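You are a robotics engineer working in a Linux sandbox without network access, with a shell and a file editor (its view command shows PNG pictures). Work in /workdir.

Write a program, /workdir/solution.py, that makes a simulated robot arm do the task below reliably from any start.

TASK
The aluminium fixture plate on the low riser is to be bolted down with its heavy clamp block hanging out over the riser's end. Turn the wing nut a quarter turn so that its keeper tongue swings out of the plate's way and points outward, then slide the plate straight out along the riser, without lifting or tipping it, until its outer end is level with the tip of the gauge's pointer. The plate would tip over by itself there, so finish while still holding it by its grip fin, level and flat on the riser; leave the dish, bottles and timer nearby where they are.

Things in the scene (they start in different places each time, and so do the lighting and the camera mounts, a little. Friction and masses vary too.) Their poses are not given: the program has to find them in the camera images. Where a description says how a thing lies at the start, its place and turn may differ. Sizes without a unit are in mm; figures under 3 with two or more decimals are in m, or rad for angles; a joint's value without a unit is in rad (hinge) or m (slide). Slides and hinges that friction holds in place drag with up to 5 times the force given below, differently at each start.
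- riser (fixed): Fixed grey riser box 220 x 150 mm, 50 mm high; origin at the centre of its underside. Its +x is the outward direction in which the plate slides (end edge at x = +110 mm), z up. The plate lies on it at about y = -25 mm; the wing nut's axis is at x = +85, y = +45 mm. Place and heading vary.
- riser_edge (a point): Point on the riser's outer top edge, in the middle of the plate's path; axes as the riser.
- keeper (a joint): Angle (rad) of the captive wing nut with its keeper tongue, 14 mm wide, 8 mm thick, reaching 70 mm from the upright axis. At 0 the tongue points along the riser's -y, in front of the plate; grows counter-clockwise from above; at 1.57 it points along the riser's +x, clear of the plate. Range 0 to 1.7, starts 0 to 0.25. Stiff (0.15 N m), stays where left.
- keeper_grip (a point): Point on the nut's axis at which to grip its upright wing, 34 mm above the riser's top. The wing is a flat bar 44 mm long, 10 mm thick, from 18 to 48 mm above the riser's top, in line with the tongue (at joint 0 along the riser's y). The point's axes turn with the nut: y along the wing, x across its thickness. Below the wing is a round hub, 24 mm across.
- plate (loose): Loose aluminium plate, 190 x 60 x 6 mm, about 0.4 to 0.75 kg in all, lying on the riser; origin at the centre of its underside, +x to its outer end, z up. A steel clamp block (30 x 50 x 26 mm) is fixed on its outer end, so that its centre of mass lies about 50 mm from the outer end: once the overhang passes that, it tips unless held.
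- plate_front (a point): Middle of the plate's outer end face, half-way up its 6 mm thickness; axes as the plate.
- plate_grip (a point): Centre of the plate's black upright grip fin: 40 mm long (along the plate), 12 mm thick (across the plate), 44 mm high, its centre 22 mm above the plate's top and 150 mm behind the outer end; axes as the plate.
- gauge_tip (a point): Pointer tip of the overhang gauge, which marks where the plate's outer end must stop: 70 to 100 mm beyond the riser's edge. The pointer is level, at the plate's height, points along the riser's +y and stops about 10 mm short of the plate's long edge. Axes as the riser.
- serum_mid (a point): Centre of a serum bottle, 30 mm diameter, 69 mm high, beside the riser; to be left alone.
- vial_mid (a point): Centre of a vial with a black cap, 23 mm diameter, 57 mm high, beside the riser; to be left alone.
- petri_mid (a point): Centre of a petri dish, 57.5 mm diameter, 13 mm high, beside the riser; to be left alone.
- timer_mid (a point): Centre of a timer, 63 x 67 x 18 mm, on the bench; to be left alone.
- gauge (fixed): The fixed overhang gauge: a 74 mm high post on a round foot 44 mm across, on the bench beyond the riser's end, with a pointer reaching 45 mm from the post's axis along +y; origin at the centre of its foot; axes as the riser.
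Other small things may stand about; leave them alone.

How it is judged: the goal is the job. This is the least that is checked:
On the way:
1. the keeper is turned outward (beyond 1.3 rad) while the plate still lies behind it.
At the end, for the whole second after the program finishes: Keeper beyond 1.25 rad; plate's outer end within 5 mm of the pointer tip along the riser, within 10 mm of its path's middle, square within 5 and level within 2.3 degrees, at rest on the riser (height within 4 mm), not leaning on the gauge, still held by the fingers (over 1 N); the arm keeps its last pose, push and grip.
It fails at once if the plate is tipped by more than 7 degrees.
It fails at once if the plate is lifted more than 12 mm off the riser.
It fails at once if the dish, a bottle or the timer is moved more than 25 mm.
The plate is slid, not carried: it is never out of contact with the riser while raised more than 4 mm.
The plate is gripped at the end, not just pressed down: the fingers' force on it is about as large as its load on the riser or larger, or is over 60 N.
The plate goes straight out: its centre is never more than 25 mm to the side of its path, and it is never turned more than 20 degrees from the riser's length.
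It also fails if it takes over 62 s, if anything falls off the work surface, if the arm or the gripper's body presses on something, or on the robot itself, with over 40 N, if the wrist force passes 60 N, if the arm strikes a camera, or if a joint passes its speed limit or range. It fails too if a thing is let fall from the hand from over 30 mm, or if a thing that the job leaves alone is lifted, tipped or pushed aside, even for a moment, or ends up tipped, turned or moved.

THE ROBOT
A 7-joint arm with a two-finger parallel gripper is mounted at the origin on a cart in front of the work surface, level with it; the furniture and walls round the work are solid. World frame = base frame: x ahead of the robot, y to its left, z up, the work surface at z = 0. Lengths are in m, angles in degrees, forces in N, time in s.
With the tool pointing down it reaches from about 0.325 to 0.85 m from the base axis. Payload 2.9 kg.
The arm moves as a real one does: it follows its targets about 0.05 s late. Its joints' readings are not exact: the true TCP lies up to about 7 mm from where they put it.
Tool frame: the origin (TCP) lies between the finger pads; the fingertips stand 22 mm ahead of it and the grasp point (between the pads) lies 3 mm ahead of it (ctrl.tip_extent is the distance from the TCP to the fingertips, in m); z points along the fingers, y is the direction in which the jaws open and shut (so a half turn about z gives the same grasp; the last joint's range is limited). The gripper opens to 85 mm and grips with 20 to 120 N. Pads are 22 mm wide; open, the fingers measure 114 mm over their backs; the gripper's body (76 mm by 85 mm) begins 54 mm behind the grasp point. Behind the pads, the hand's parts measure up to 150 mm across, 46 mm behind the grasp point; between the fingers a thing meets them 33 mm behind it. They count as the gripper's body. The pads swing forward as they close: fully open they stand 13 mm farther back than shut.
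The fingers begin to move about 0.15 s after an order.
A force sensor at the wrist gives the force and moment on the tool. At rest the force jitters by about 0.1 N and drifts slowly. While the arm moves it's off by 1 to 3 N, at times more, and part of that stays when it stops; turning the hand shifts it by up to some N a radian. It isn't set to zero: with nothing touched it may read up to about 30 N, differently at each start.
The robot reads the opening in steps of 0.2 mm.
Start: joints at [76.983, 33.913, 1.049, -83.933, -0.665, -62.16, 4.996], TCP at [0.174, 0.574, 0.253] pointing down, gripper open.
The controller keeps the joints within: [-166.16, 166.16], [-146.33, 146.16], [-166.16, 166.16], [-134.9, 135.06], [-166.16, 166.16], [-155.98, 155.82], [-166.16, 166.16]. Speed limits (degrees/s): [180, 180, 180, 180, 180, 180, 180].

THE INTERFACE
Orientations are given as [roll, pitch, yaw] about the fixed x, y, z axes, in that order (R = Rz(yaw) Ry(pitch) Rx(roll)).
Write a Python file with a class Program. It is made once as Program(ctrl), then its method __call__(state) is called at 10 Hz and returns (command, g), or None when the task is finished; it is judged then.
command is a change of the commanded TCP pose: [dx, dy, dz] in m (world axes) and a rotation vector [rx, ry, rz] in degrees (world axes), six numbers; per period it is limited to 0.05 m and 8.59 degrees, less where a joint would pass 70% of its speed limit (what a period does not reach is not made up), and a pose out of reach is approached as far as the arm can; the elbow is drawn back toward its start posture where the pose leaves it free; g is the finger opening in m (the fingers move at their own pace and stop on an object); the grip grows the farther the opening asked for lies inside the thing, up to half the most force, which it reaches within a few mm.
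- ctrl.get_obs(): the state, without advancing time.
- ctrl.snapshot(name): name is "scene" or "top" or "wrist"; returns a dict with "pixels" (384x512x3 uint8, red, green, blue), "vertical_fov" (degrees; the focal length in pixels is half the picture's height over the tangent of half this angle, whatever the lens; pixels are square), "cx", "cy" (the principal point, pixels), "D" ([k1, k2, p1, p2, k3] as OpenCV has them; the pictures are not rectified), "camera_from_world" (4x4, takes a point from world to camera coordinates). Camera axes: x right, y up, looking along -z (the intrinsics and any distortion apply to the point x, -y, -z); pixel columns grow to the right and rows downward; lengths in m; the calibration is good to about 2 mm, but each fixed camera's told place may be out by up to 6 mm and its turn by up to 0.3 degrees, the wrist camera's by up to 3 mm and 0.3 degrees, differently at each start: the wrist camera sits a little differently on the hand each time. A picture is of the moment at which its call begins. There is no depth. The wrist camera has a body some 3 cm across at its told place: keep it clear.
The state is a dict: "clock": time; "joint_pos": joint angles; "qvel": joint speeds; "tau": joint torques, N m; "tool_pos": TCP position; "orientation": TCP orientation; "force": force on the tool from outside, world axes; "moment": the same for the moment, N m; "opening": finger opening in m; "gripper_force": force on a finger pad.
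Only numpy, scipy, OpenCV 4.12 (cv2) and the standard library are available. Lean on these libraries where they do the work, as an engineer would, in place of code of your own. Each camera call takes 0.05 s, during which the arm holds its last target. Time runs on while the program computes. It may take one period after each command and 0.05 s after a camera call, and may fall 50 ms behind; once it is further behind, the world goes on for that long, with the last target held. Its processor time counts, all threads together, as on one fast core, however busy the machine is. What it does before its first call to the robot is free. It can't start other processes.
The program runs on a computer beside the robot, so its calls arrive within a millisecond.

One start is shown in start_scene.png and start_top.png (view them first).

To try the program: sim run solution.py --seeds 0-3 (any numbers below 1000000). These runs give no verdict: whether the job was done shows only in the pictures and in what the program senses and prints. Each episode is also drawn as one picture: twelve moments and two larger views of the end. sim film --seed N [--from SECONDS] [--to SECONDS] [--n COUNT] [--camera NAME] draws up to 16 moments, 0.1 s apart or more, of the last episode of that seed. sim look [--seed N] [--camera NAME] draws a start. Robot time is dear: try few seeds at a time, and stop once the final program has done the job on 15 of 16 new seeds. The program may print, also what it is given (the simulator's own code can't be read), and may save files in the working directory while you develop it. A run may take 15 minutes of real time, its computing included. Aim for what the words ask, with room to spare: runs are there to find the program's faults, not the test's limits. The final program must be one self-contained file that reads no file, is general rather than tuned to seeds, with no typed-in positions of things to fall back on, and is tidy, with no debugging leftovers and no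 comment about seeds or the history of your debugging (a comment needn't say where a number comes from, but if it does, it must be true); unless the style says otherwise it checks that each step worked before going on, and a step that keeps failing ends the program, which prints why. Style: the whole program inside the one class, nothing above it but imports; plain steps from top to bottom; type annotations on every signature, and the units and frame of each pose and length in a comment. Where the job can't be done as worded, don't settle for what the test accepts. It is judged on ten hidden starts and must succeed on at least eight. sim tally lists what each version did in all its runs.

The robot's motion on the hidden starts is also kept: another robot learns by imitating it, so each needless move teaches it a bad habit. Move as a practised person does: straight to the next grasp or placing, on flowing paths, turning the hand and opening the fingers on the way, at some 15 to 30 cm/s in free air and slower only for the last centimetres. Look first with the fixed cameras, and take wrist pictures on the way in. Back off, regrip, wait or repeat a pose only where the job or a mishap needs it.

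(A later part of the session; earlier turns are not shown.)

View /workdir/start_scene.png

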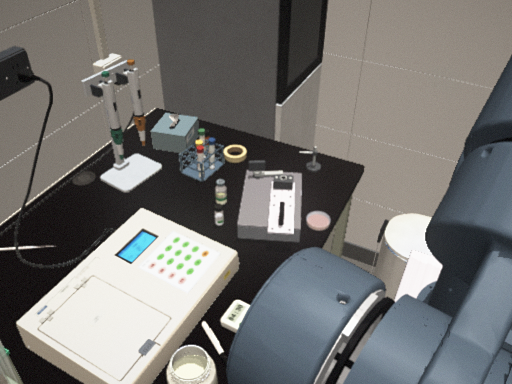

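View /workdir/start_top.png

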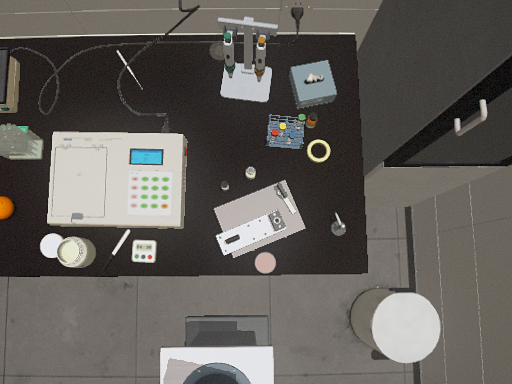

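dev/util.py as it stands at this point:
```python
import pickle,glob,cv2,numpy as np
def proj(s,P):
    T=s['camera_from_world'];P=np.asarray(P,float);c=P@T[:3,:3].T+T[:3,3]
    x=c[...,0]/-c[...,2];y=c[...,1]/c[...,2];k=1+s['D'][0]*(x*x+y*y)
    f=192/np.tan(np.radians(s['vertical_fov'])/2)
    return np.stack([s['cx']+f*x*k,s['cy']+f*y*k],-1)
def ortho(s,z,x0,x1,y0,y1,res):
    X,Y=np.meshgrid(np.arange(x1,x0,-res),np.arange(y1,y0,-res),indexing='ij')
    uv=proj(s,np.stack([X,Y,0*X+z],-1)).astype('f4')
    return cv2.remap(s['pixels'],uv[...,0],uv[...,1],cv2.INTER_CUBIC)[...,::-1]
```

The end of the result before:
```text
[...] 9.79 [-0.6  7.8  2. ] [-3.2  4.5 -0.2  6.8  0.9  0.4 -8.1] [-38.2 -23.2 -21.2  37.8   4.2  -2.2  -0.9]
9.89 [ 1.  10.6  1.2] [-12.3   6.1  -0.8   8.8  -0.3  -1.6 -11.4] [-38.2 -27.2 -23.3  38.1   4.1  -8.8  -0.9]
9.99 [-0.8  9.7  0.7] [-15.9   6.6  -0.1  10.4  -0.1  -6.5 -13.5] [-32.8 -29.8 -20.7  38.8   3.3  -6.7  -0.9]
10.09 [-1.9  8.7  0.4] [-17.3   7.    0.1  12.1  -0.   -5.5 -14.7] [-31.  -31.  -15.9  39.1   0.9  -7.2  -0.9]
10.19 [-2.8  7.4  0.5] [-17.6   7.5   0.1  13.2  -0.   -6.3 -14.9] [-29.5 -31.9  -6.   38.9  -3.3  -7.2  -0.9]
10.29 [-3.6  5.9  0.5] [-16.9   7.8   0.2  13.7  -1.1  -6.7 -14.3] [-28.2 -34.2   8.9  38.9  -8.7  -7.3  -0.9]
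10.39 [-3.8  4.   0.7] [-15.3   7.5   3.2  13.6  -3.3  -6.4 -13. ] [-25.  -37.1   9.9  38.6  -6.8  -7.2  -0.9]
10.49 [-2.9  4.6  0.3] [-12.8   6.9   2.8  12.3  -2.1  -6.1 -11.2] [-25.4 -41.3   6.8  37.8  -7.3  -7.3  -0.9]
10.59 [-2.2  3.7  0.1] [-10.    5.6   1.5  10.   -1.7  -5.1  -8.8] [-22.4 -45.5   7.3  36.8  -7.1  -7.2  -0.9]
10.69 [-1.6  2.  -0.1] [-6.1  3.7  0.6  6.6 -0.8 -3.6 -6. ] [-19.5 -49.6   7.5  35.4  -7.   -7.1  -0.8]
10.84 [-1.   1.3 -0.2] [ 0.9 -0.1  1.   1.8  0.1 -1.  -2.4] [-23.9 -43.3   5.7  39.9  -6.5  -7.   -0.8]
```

```bash
cd /workdir; cat > dev/z.py <<'E'
from util import *
from scipy.spatial.transform import Rotation as R
D=[pickle.load(open(f,'rb')) for f in sorted(glob.glob('data/g*.pkl'))]
rows=[]
for d in (D[0],D[6],D[8]):
    s=d['wrist'];st=d['state'];Rt=R.from_euler('xyz',st['orientation'],degrees=True)
    im=(255*(s['pixels'][240:384,130:512,::-1]/255)**.6).astype('u1');im=cv2.resize(im,None,fx=4,fy=4,interpolation=cv2.INTER_CUBIC)
    for sg in (-1,1):
        P=np.array([[.011,sg*.0427,.009],[-.011,sg*.0427,.009],[-.011,sg*.0427,-.0285],[.011,sg*.0427,-.0285]])
        uv=(proj(s,Rt.apply(P)+st['tool_pos'])-[130,240]+.5)*4-.5
        cv2.polylines(im,[uv.round().astype('i4')],True,(0,255,0),1)
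    rows.append(im)
cv2.imwrite('pics/z.png',np.vstack(rows))
rows=[]
for f in ('data/f000.pkl','data/f001.pkl'):
    log,shots,top=pickle.load(open(f,'rb'))
    rows.append(np.hstack([cv2.resize(shots[i][0]['pixels'][...,::-1],None,fx=2,fy=2,interpolation=cv2.INTER_CUBIC) for i in (6,19)]))
cv2.imwrite('pics/z2.png',np.vstack(rows))
E
python3 dev/z.py
```

View /workdir/pics/z.png

View /workdir/pics/z2.png

View /workdir/pics/film_16_1.png

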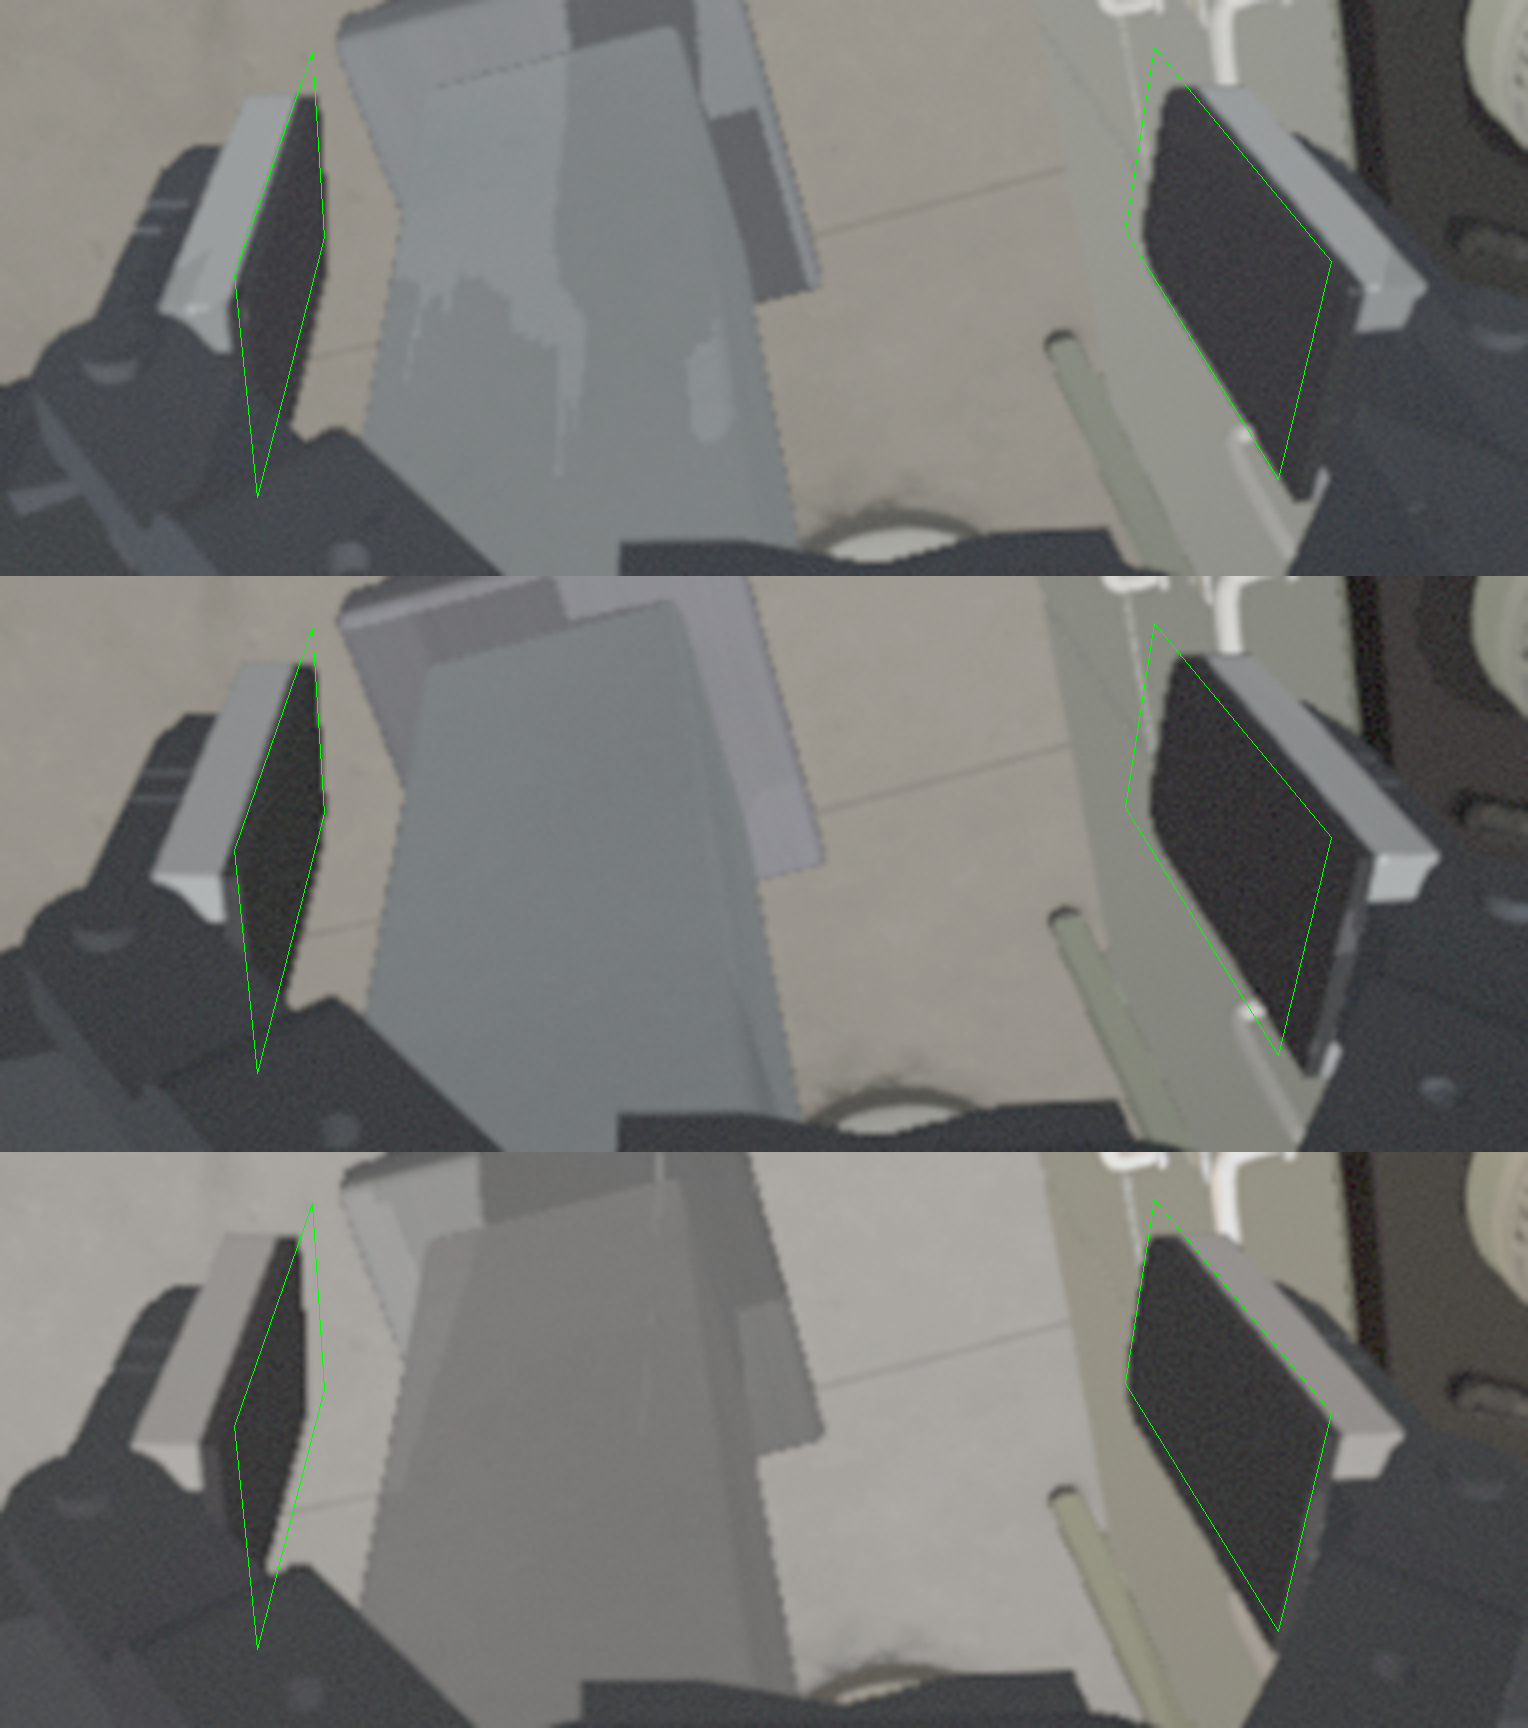

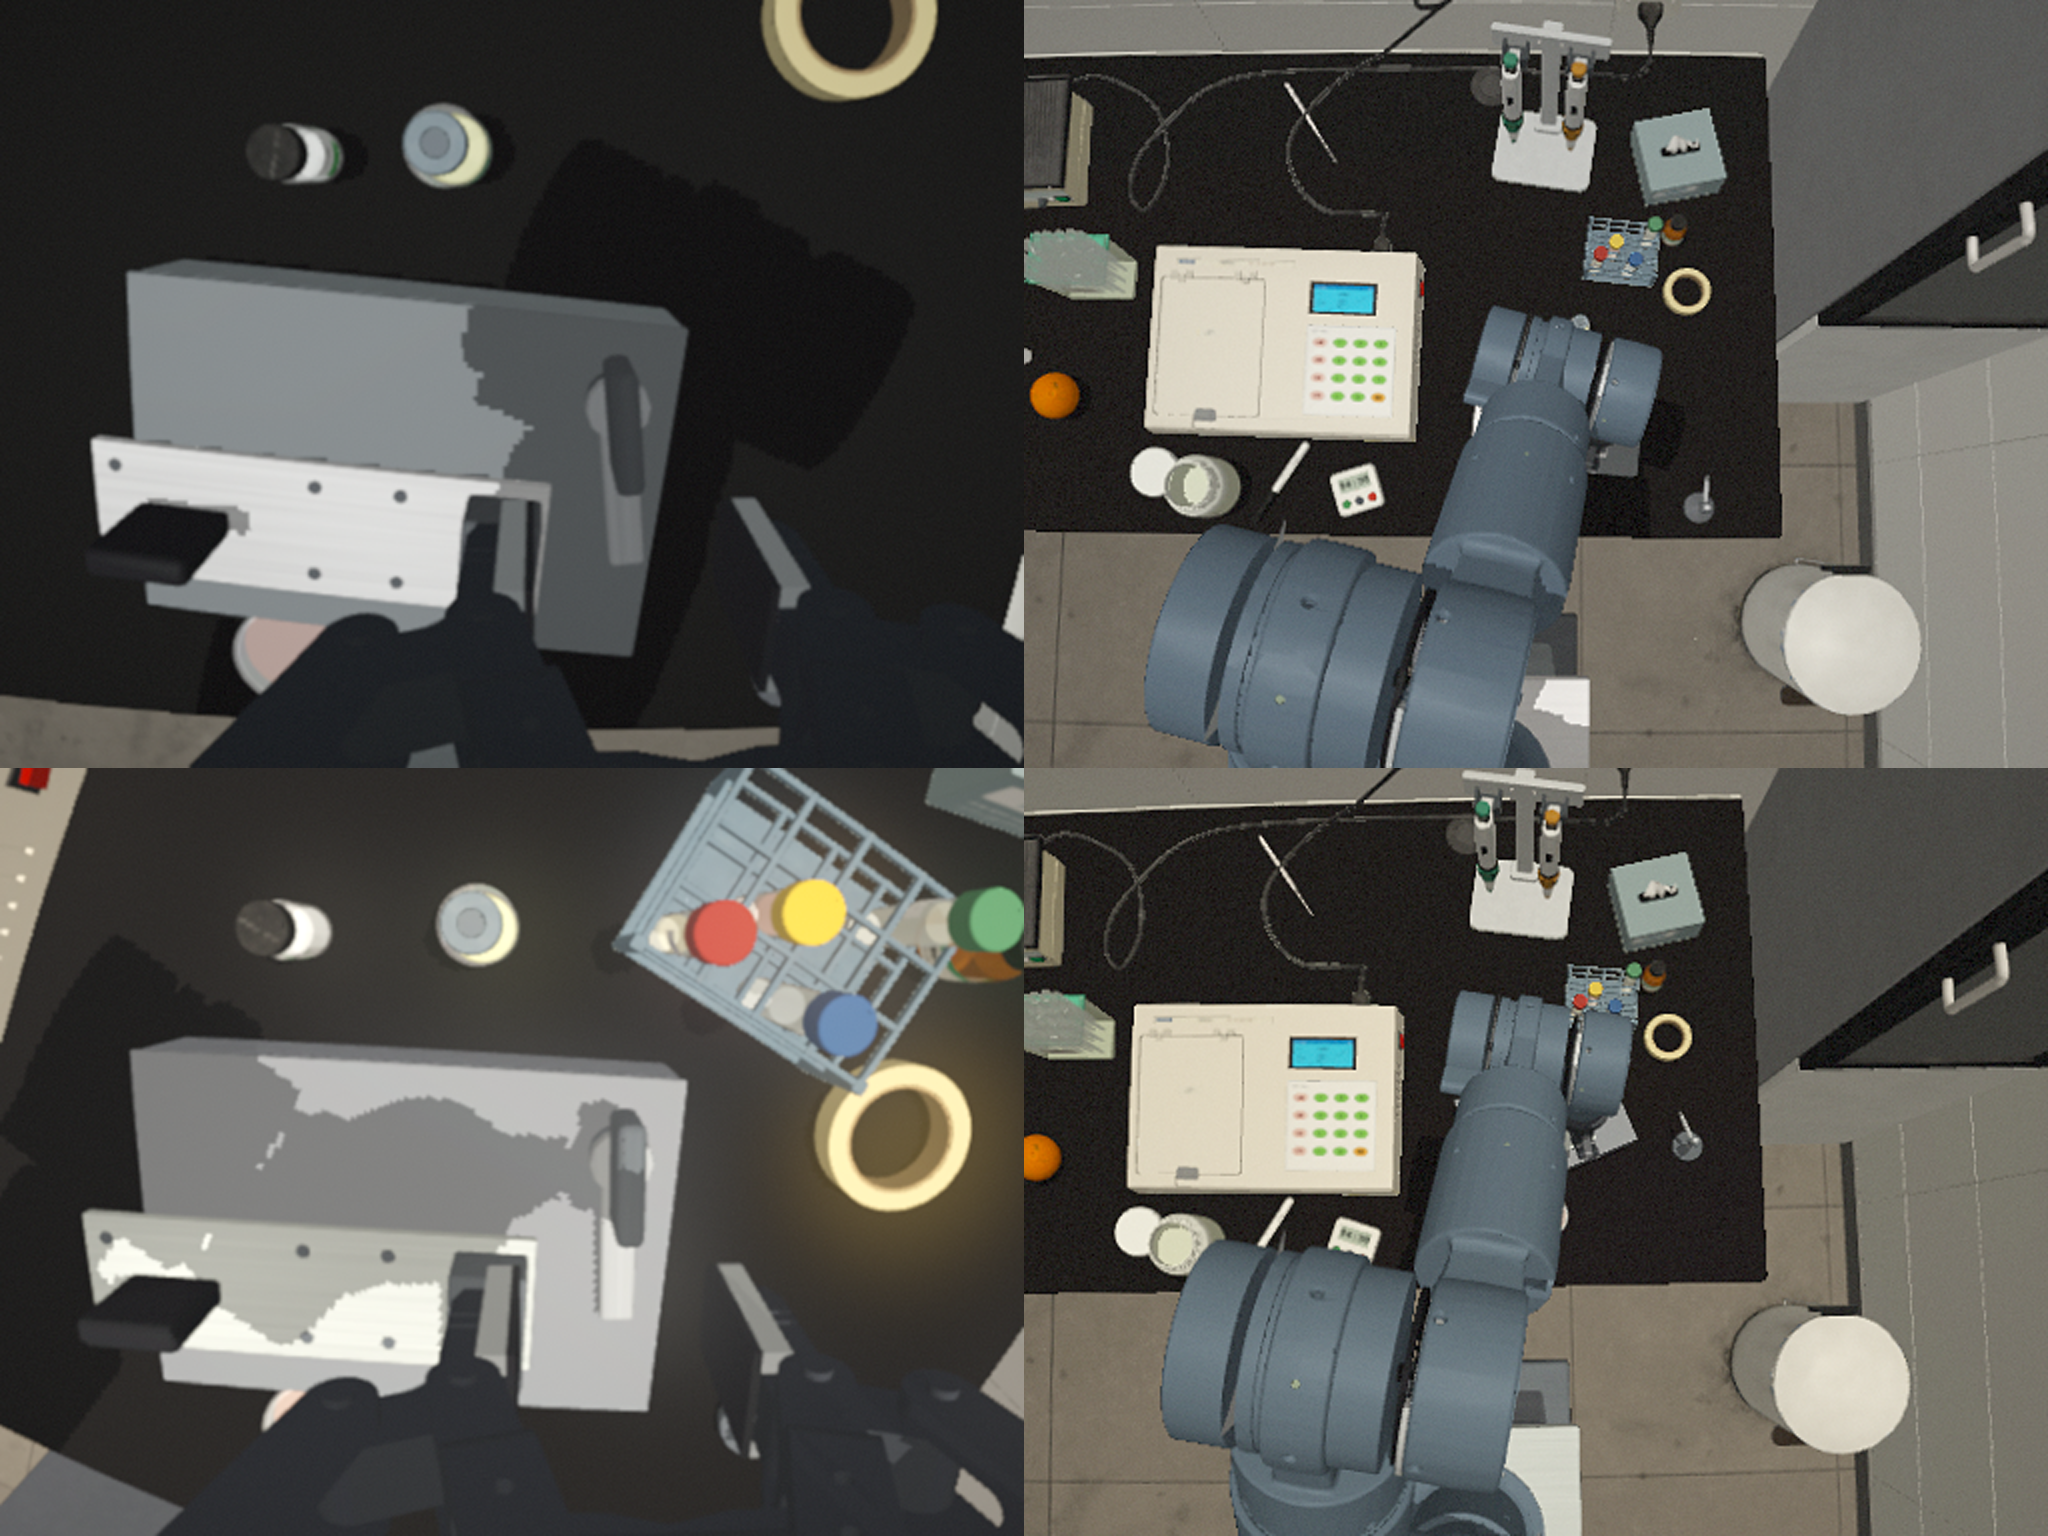

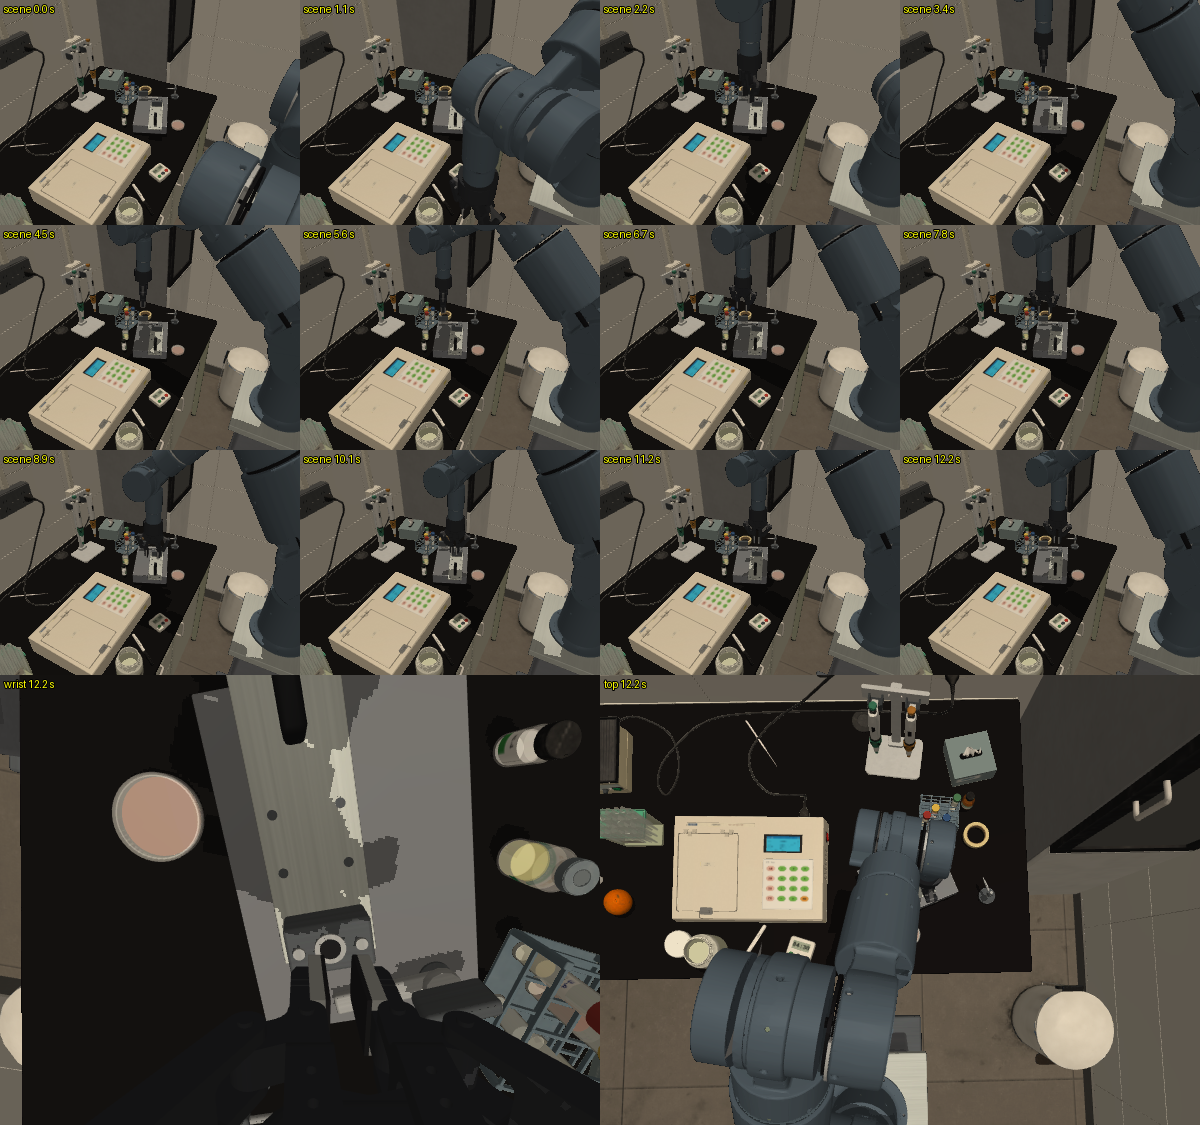

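```bash
cd /workdir; cat > dev/vis.py <<'E'
from collections.abc import Callable, Iterator

import cv2
import numpy as np
from scipy.optimize import least_squares
from scipy.spatial.transform import Rotation


class Program:
    RISER_TOP = 0.050
    PLATE_TOP = 0.056
    NUT_AXIS = (0.085, 0.045)
    PATH_Y = -0.025
    FIN_X = -0.055
    FRONT_X = 0.095
    BLOCK_X = 0.078
    PAD = (0.0105, 0.0427, 0.006, 0.0445, 0.0105)

    @staticmethod
    def place(points, pose):
        x, y, z, yaw = pose
        c, s = np.cos(yaw), np.sin(yaw)
        return np.asarray(points) @ np.array([[c, s, 0], [-s, c, 0], [0, 0, 1]]) + [x, y, z]

    @staticmethod
    def project(shot, points):
        view = shot["camera_from_world"]
        local = points @ view[:3, :3].T + view[:3, 3]
        ray = local[..., :2] / local[..., 2:] * [-1, 1]
        r2 = (ray ** 2).sum(-1, keepdims=True)
        focal = shot["pixels"].shape[0] / 2 / np.tan(np.radians(shot["vertical_fov"]) / 2)
        return focal * ray * (1 + r2 * (shot["D"][0] + r2 * shot["D"][1])) + [shot["cx"], shot["cy"]]

    @staticmethod
    def sample(image, pixels):
        return cv2.remap(image, pixels.astype(np.float32), None, cv2.INTER_LINEAR, borderMode=cv2.BORDER_REPLICATE)
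E
cat > dev/pad.py <<'E'
from util import *
from vis import Program as P
from scipy.spatial.transform import Rotation as R
from scipy.optimize import least_squares
np.set_printoptions(suppress=True,precision=2,linewidth=200)
D=[pickle.load(open(f,'rb')) for f in sorted(glob.glob('data/g*.pkl'))]
def model(g):
    hw,gap,tip,back,hw2=g;out=[]
    for sg in (-1,1):
        # (a,b,inward)
        for a,b,n in (([hw2,sg*back,tip-.003],[hw2,sg*back,tip-.030],[-1,0,0]),([hw-.003,sg*gap,tip],[-hw+.003,sg*gap,tip],[0,0,-1]),([-hw,sg*gap,tip-.003],[-hw,sg*gap,tip-.022],[1,0,0])):
            p=np.linspace(a,b,12);out.append(np.stack([p,p+1e-3*np.subtract(b,a),p+1e-4*np.array(n)],1))
    return np.concatenate(out)
def match(d,g,off,reach,coarse=0):
    s=d['wrist'];st=d['state'];Rt=R.from_euler('xyz',st['orientation'],degrees=True).as_matrix()
    im=cv2.GaussianBlur(np.sqrt(cv2.cvtColor(s['pixels'],cv2.COLOR_RGB2GRAY).astype('f4')),(0,0),.7)
    uv=proj(s,(model(g)+off)@Rt.T+st['tool_pos']);t=uv[:,1]-uv[:,0];n=np.c_[-t[:,1],t[:,0]];n/=np.linalg.norm(n,axis=1)[:,None]
    n*=-np.sign(((uv[:,2]-uv[:,0])*n).sum(1))[:,None]
    k=np.arange(-reach,reach+.01,.25);pr=lambda o:P.sample(im,uv[:,:1]+n[:,None]*(k+o)[None,:,None])
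    G=pr(.75)-pr(-.75);return uv[:,0]+n*k[G.argmax(1)][:,None],n,Rt,G.max(1)
g=np.array([.0105,.0427,.006,.0445,.0105]);offs=np.zeros((12,3))
for reach in (12,8,4,2,2):
    M=[match(d,g,o,reach) for d,o in zip(D,offs)]
    def res(x):
        gg=np.r_[x[:4],x[0]];O=x[4:].reshape(-1,3)
        return np.concatenate([((proj(d['wrist'],(model(gg)[:,0]+o)@m[2].T+d['state']['tool_pos'])-m[0])*m[1]).sum(1) for d,o,m in zip(D,O,M)]+[O.ravel()/.004,[(x[1]-.0427)/1e-5]])
    r=least_squares(res,np.r_[g[:4],offs.ravel()],loss='soft_l1',x_scale=1e-3);g=np.r_[r.x[:4],r.x[0]];offs=r.x[4:].reshape(-1,3)
    print(g*1e3,np.std(r.fun))
print(offs*1e3,offs.mean(0)*1e3);print(r.fun[:72*12].reshape(12,6,12).mean(2));print(np.array([m[3].reshape(6,12).mean(1) for m in M]))
E
python3 dev/pad.py
```

```text
[10.89 42.7   7.42 43.84 10.89] 1.0208216811975732
[10.88 42.7   7.43 43.83 10.88] 0.5874672680458866
[10.86 42.7   7.43 43.84 10.86] 0.3757109471516226
[10.87 42.7   7.44 43.84 10.87] 0.34851129420055027
[10.87 42.7   7.42 43.84 10.87] 0.3425183603242073
[[-1.23  0.89 -0.53]
 [-0.78 -2.12 -0.24]
 [-2.05  0.22  0.04]
 [ 0.53  0.   -1.04]
 [ 0.88 -0.05  2.57]
 [ 2.26  0.55  1.29]
 [ 0.33  0.83 -1.99]
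 [ 0.39 -0.93 -0.7 ]
 [-0.48 -1.24 -0.9 ]
 [-1.44 -1.97  1.62]
 [ 0.28  1.07 -0.57]
 [-2.15  0.7   0.76]] [-0.29 -0.17  0.03]
[[ 0.19  0.22 -0.08  0.07 -0.08  0.06]
 [ 0.12  0.18 -0.08  0.02 -0.08 -0.  ]
 [ 0.01 -0.16  0.16  0.13  0.07 -0.04]
 [ 0.06  0.07 -0.03  0.11 -0.03  0.05]
 [-0.01  0.14 -0.23 -0.   -0.07  0.03]
 [ 0.02 -0.12  0.13  0.1   0.05 -0.03]
 [ 0.18  0.17 -0.05  0.08 -0.06  0.08]
 [ 0.11  0.17 -0.08  0.03 -0.08  0.09]
 [-0.01 -0.15  0.1   0.13  0.08 -0.03]
 [ 0.07  0.2  -0.09  0.08 -0.09  0.07]
 [-0.13 -0.15 -0.03  0.07  0.09 -0.11]
 [-0.17 -0.26  0.03  0.15  0.1  -0.01]]
[[2.39 2.76 2.62 2.56 2.74 2.74]
 [2.39 3.14 3.   1.86 2.04 2.16]
 [2.72 3.36 3.11 2.78 2.56 2.45]
 [2.27 3.07 2.83 2.36 2.9  2.86]
 [1.94 2.8  2.74 2.21 2.5  2.4 ]
 [2.31 3.61 3.36 2.36 2.91 2.69]
 [2.38 3.26 3.03 2.5  2.7  2.63]
 [2.17 3.44 3.18 2.29 2.82 2.69]
 [2.43 3.55 3.26 2.47 2.94 2.77]
 [2.37 2.99 2.77 2.54 3.01 2.87]
 [1.64 2.54 2.69 2.08 2.13 2.25]
 [2.9  2.89 2.7  2.95 2.71 2.63]]
```

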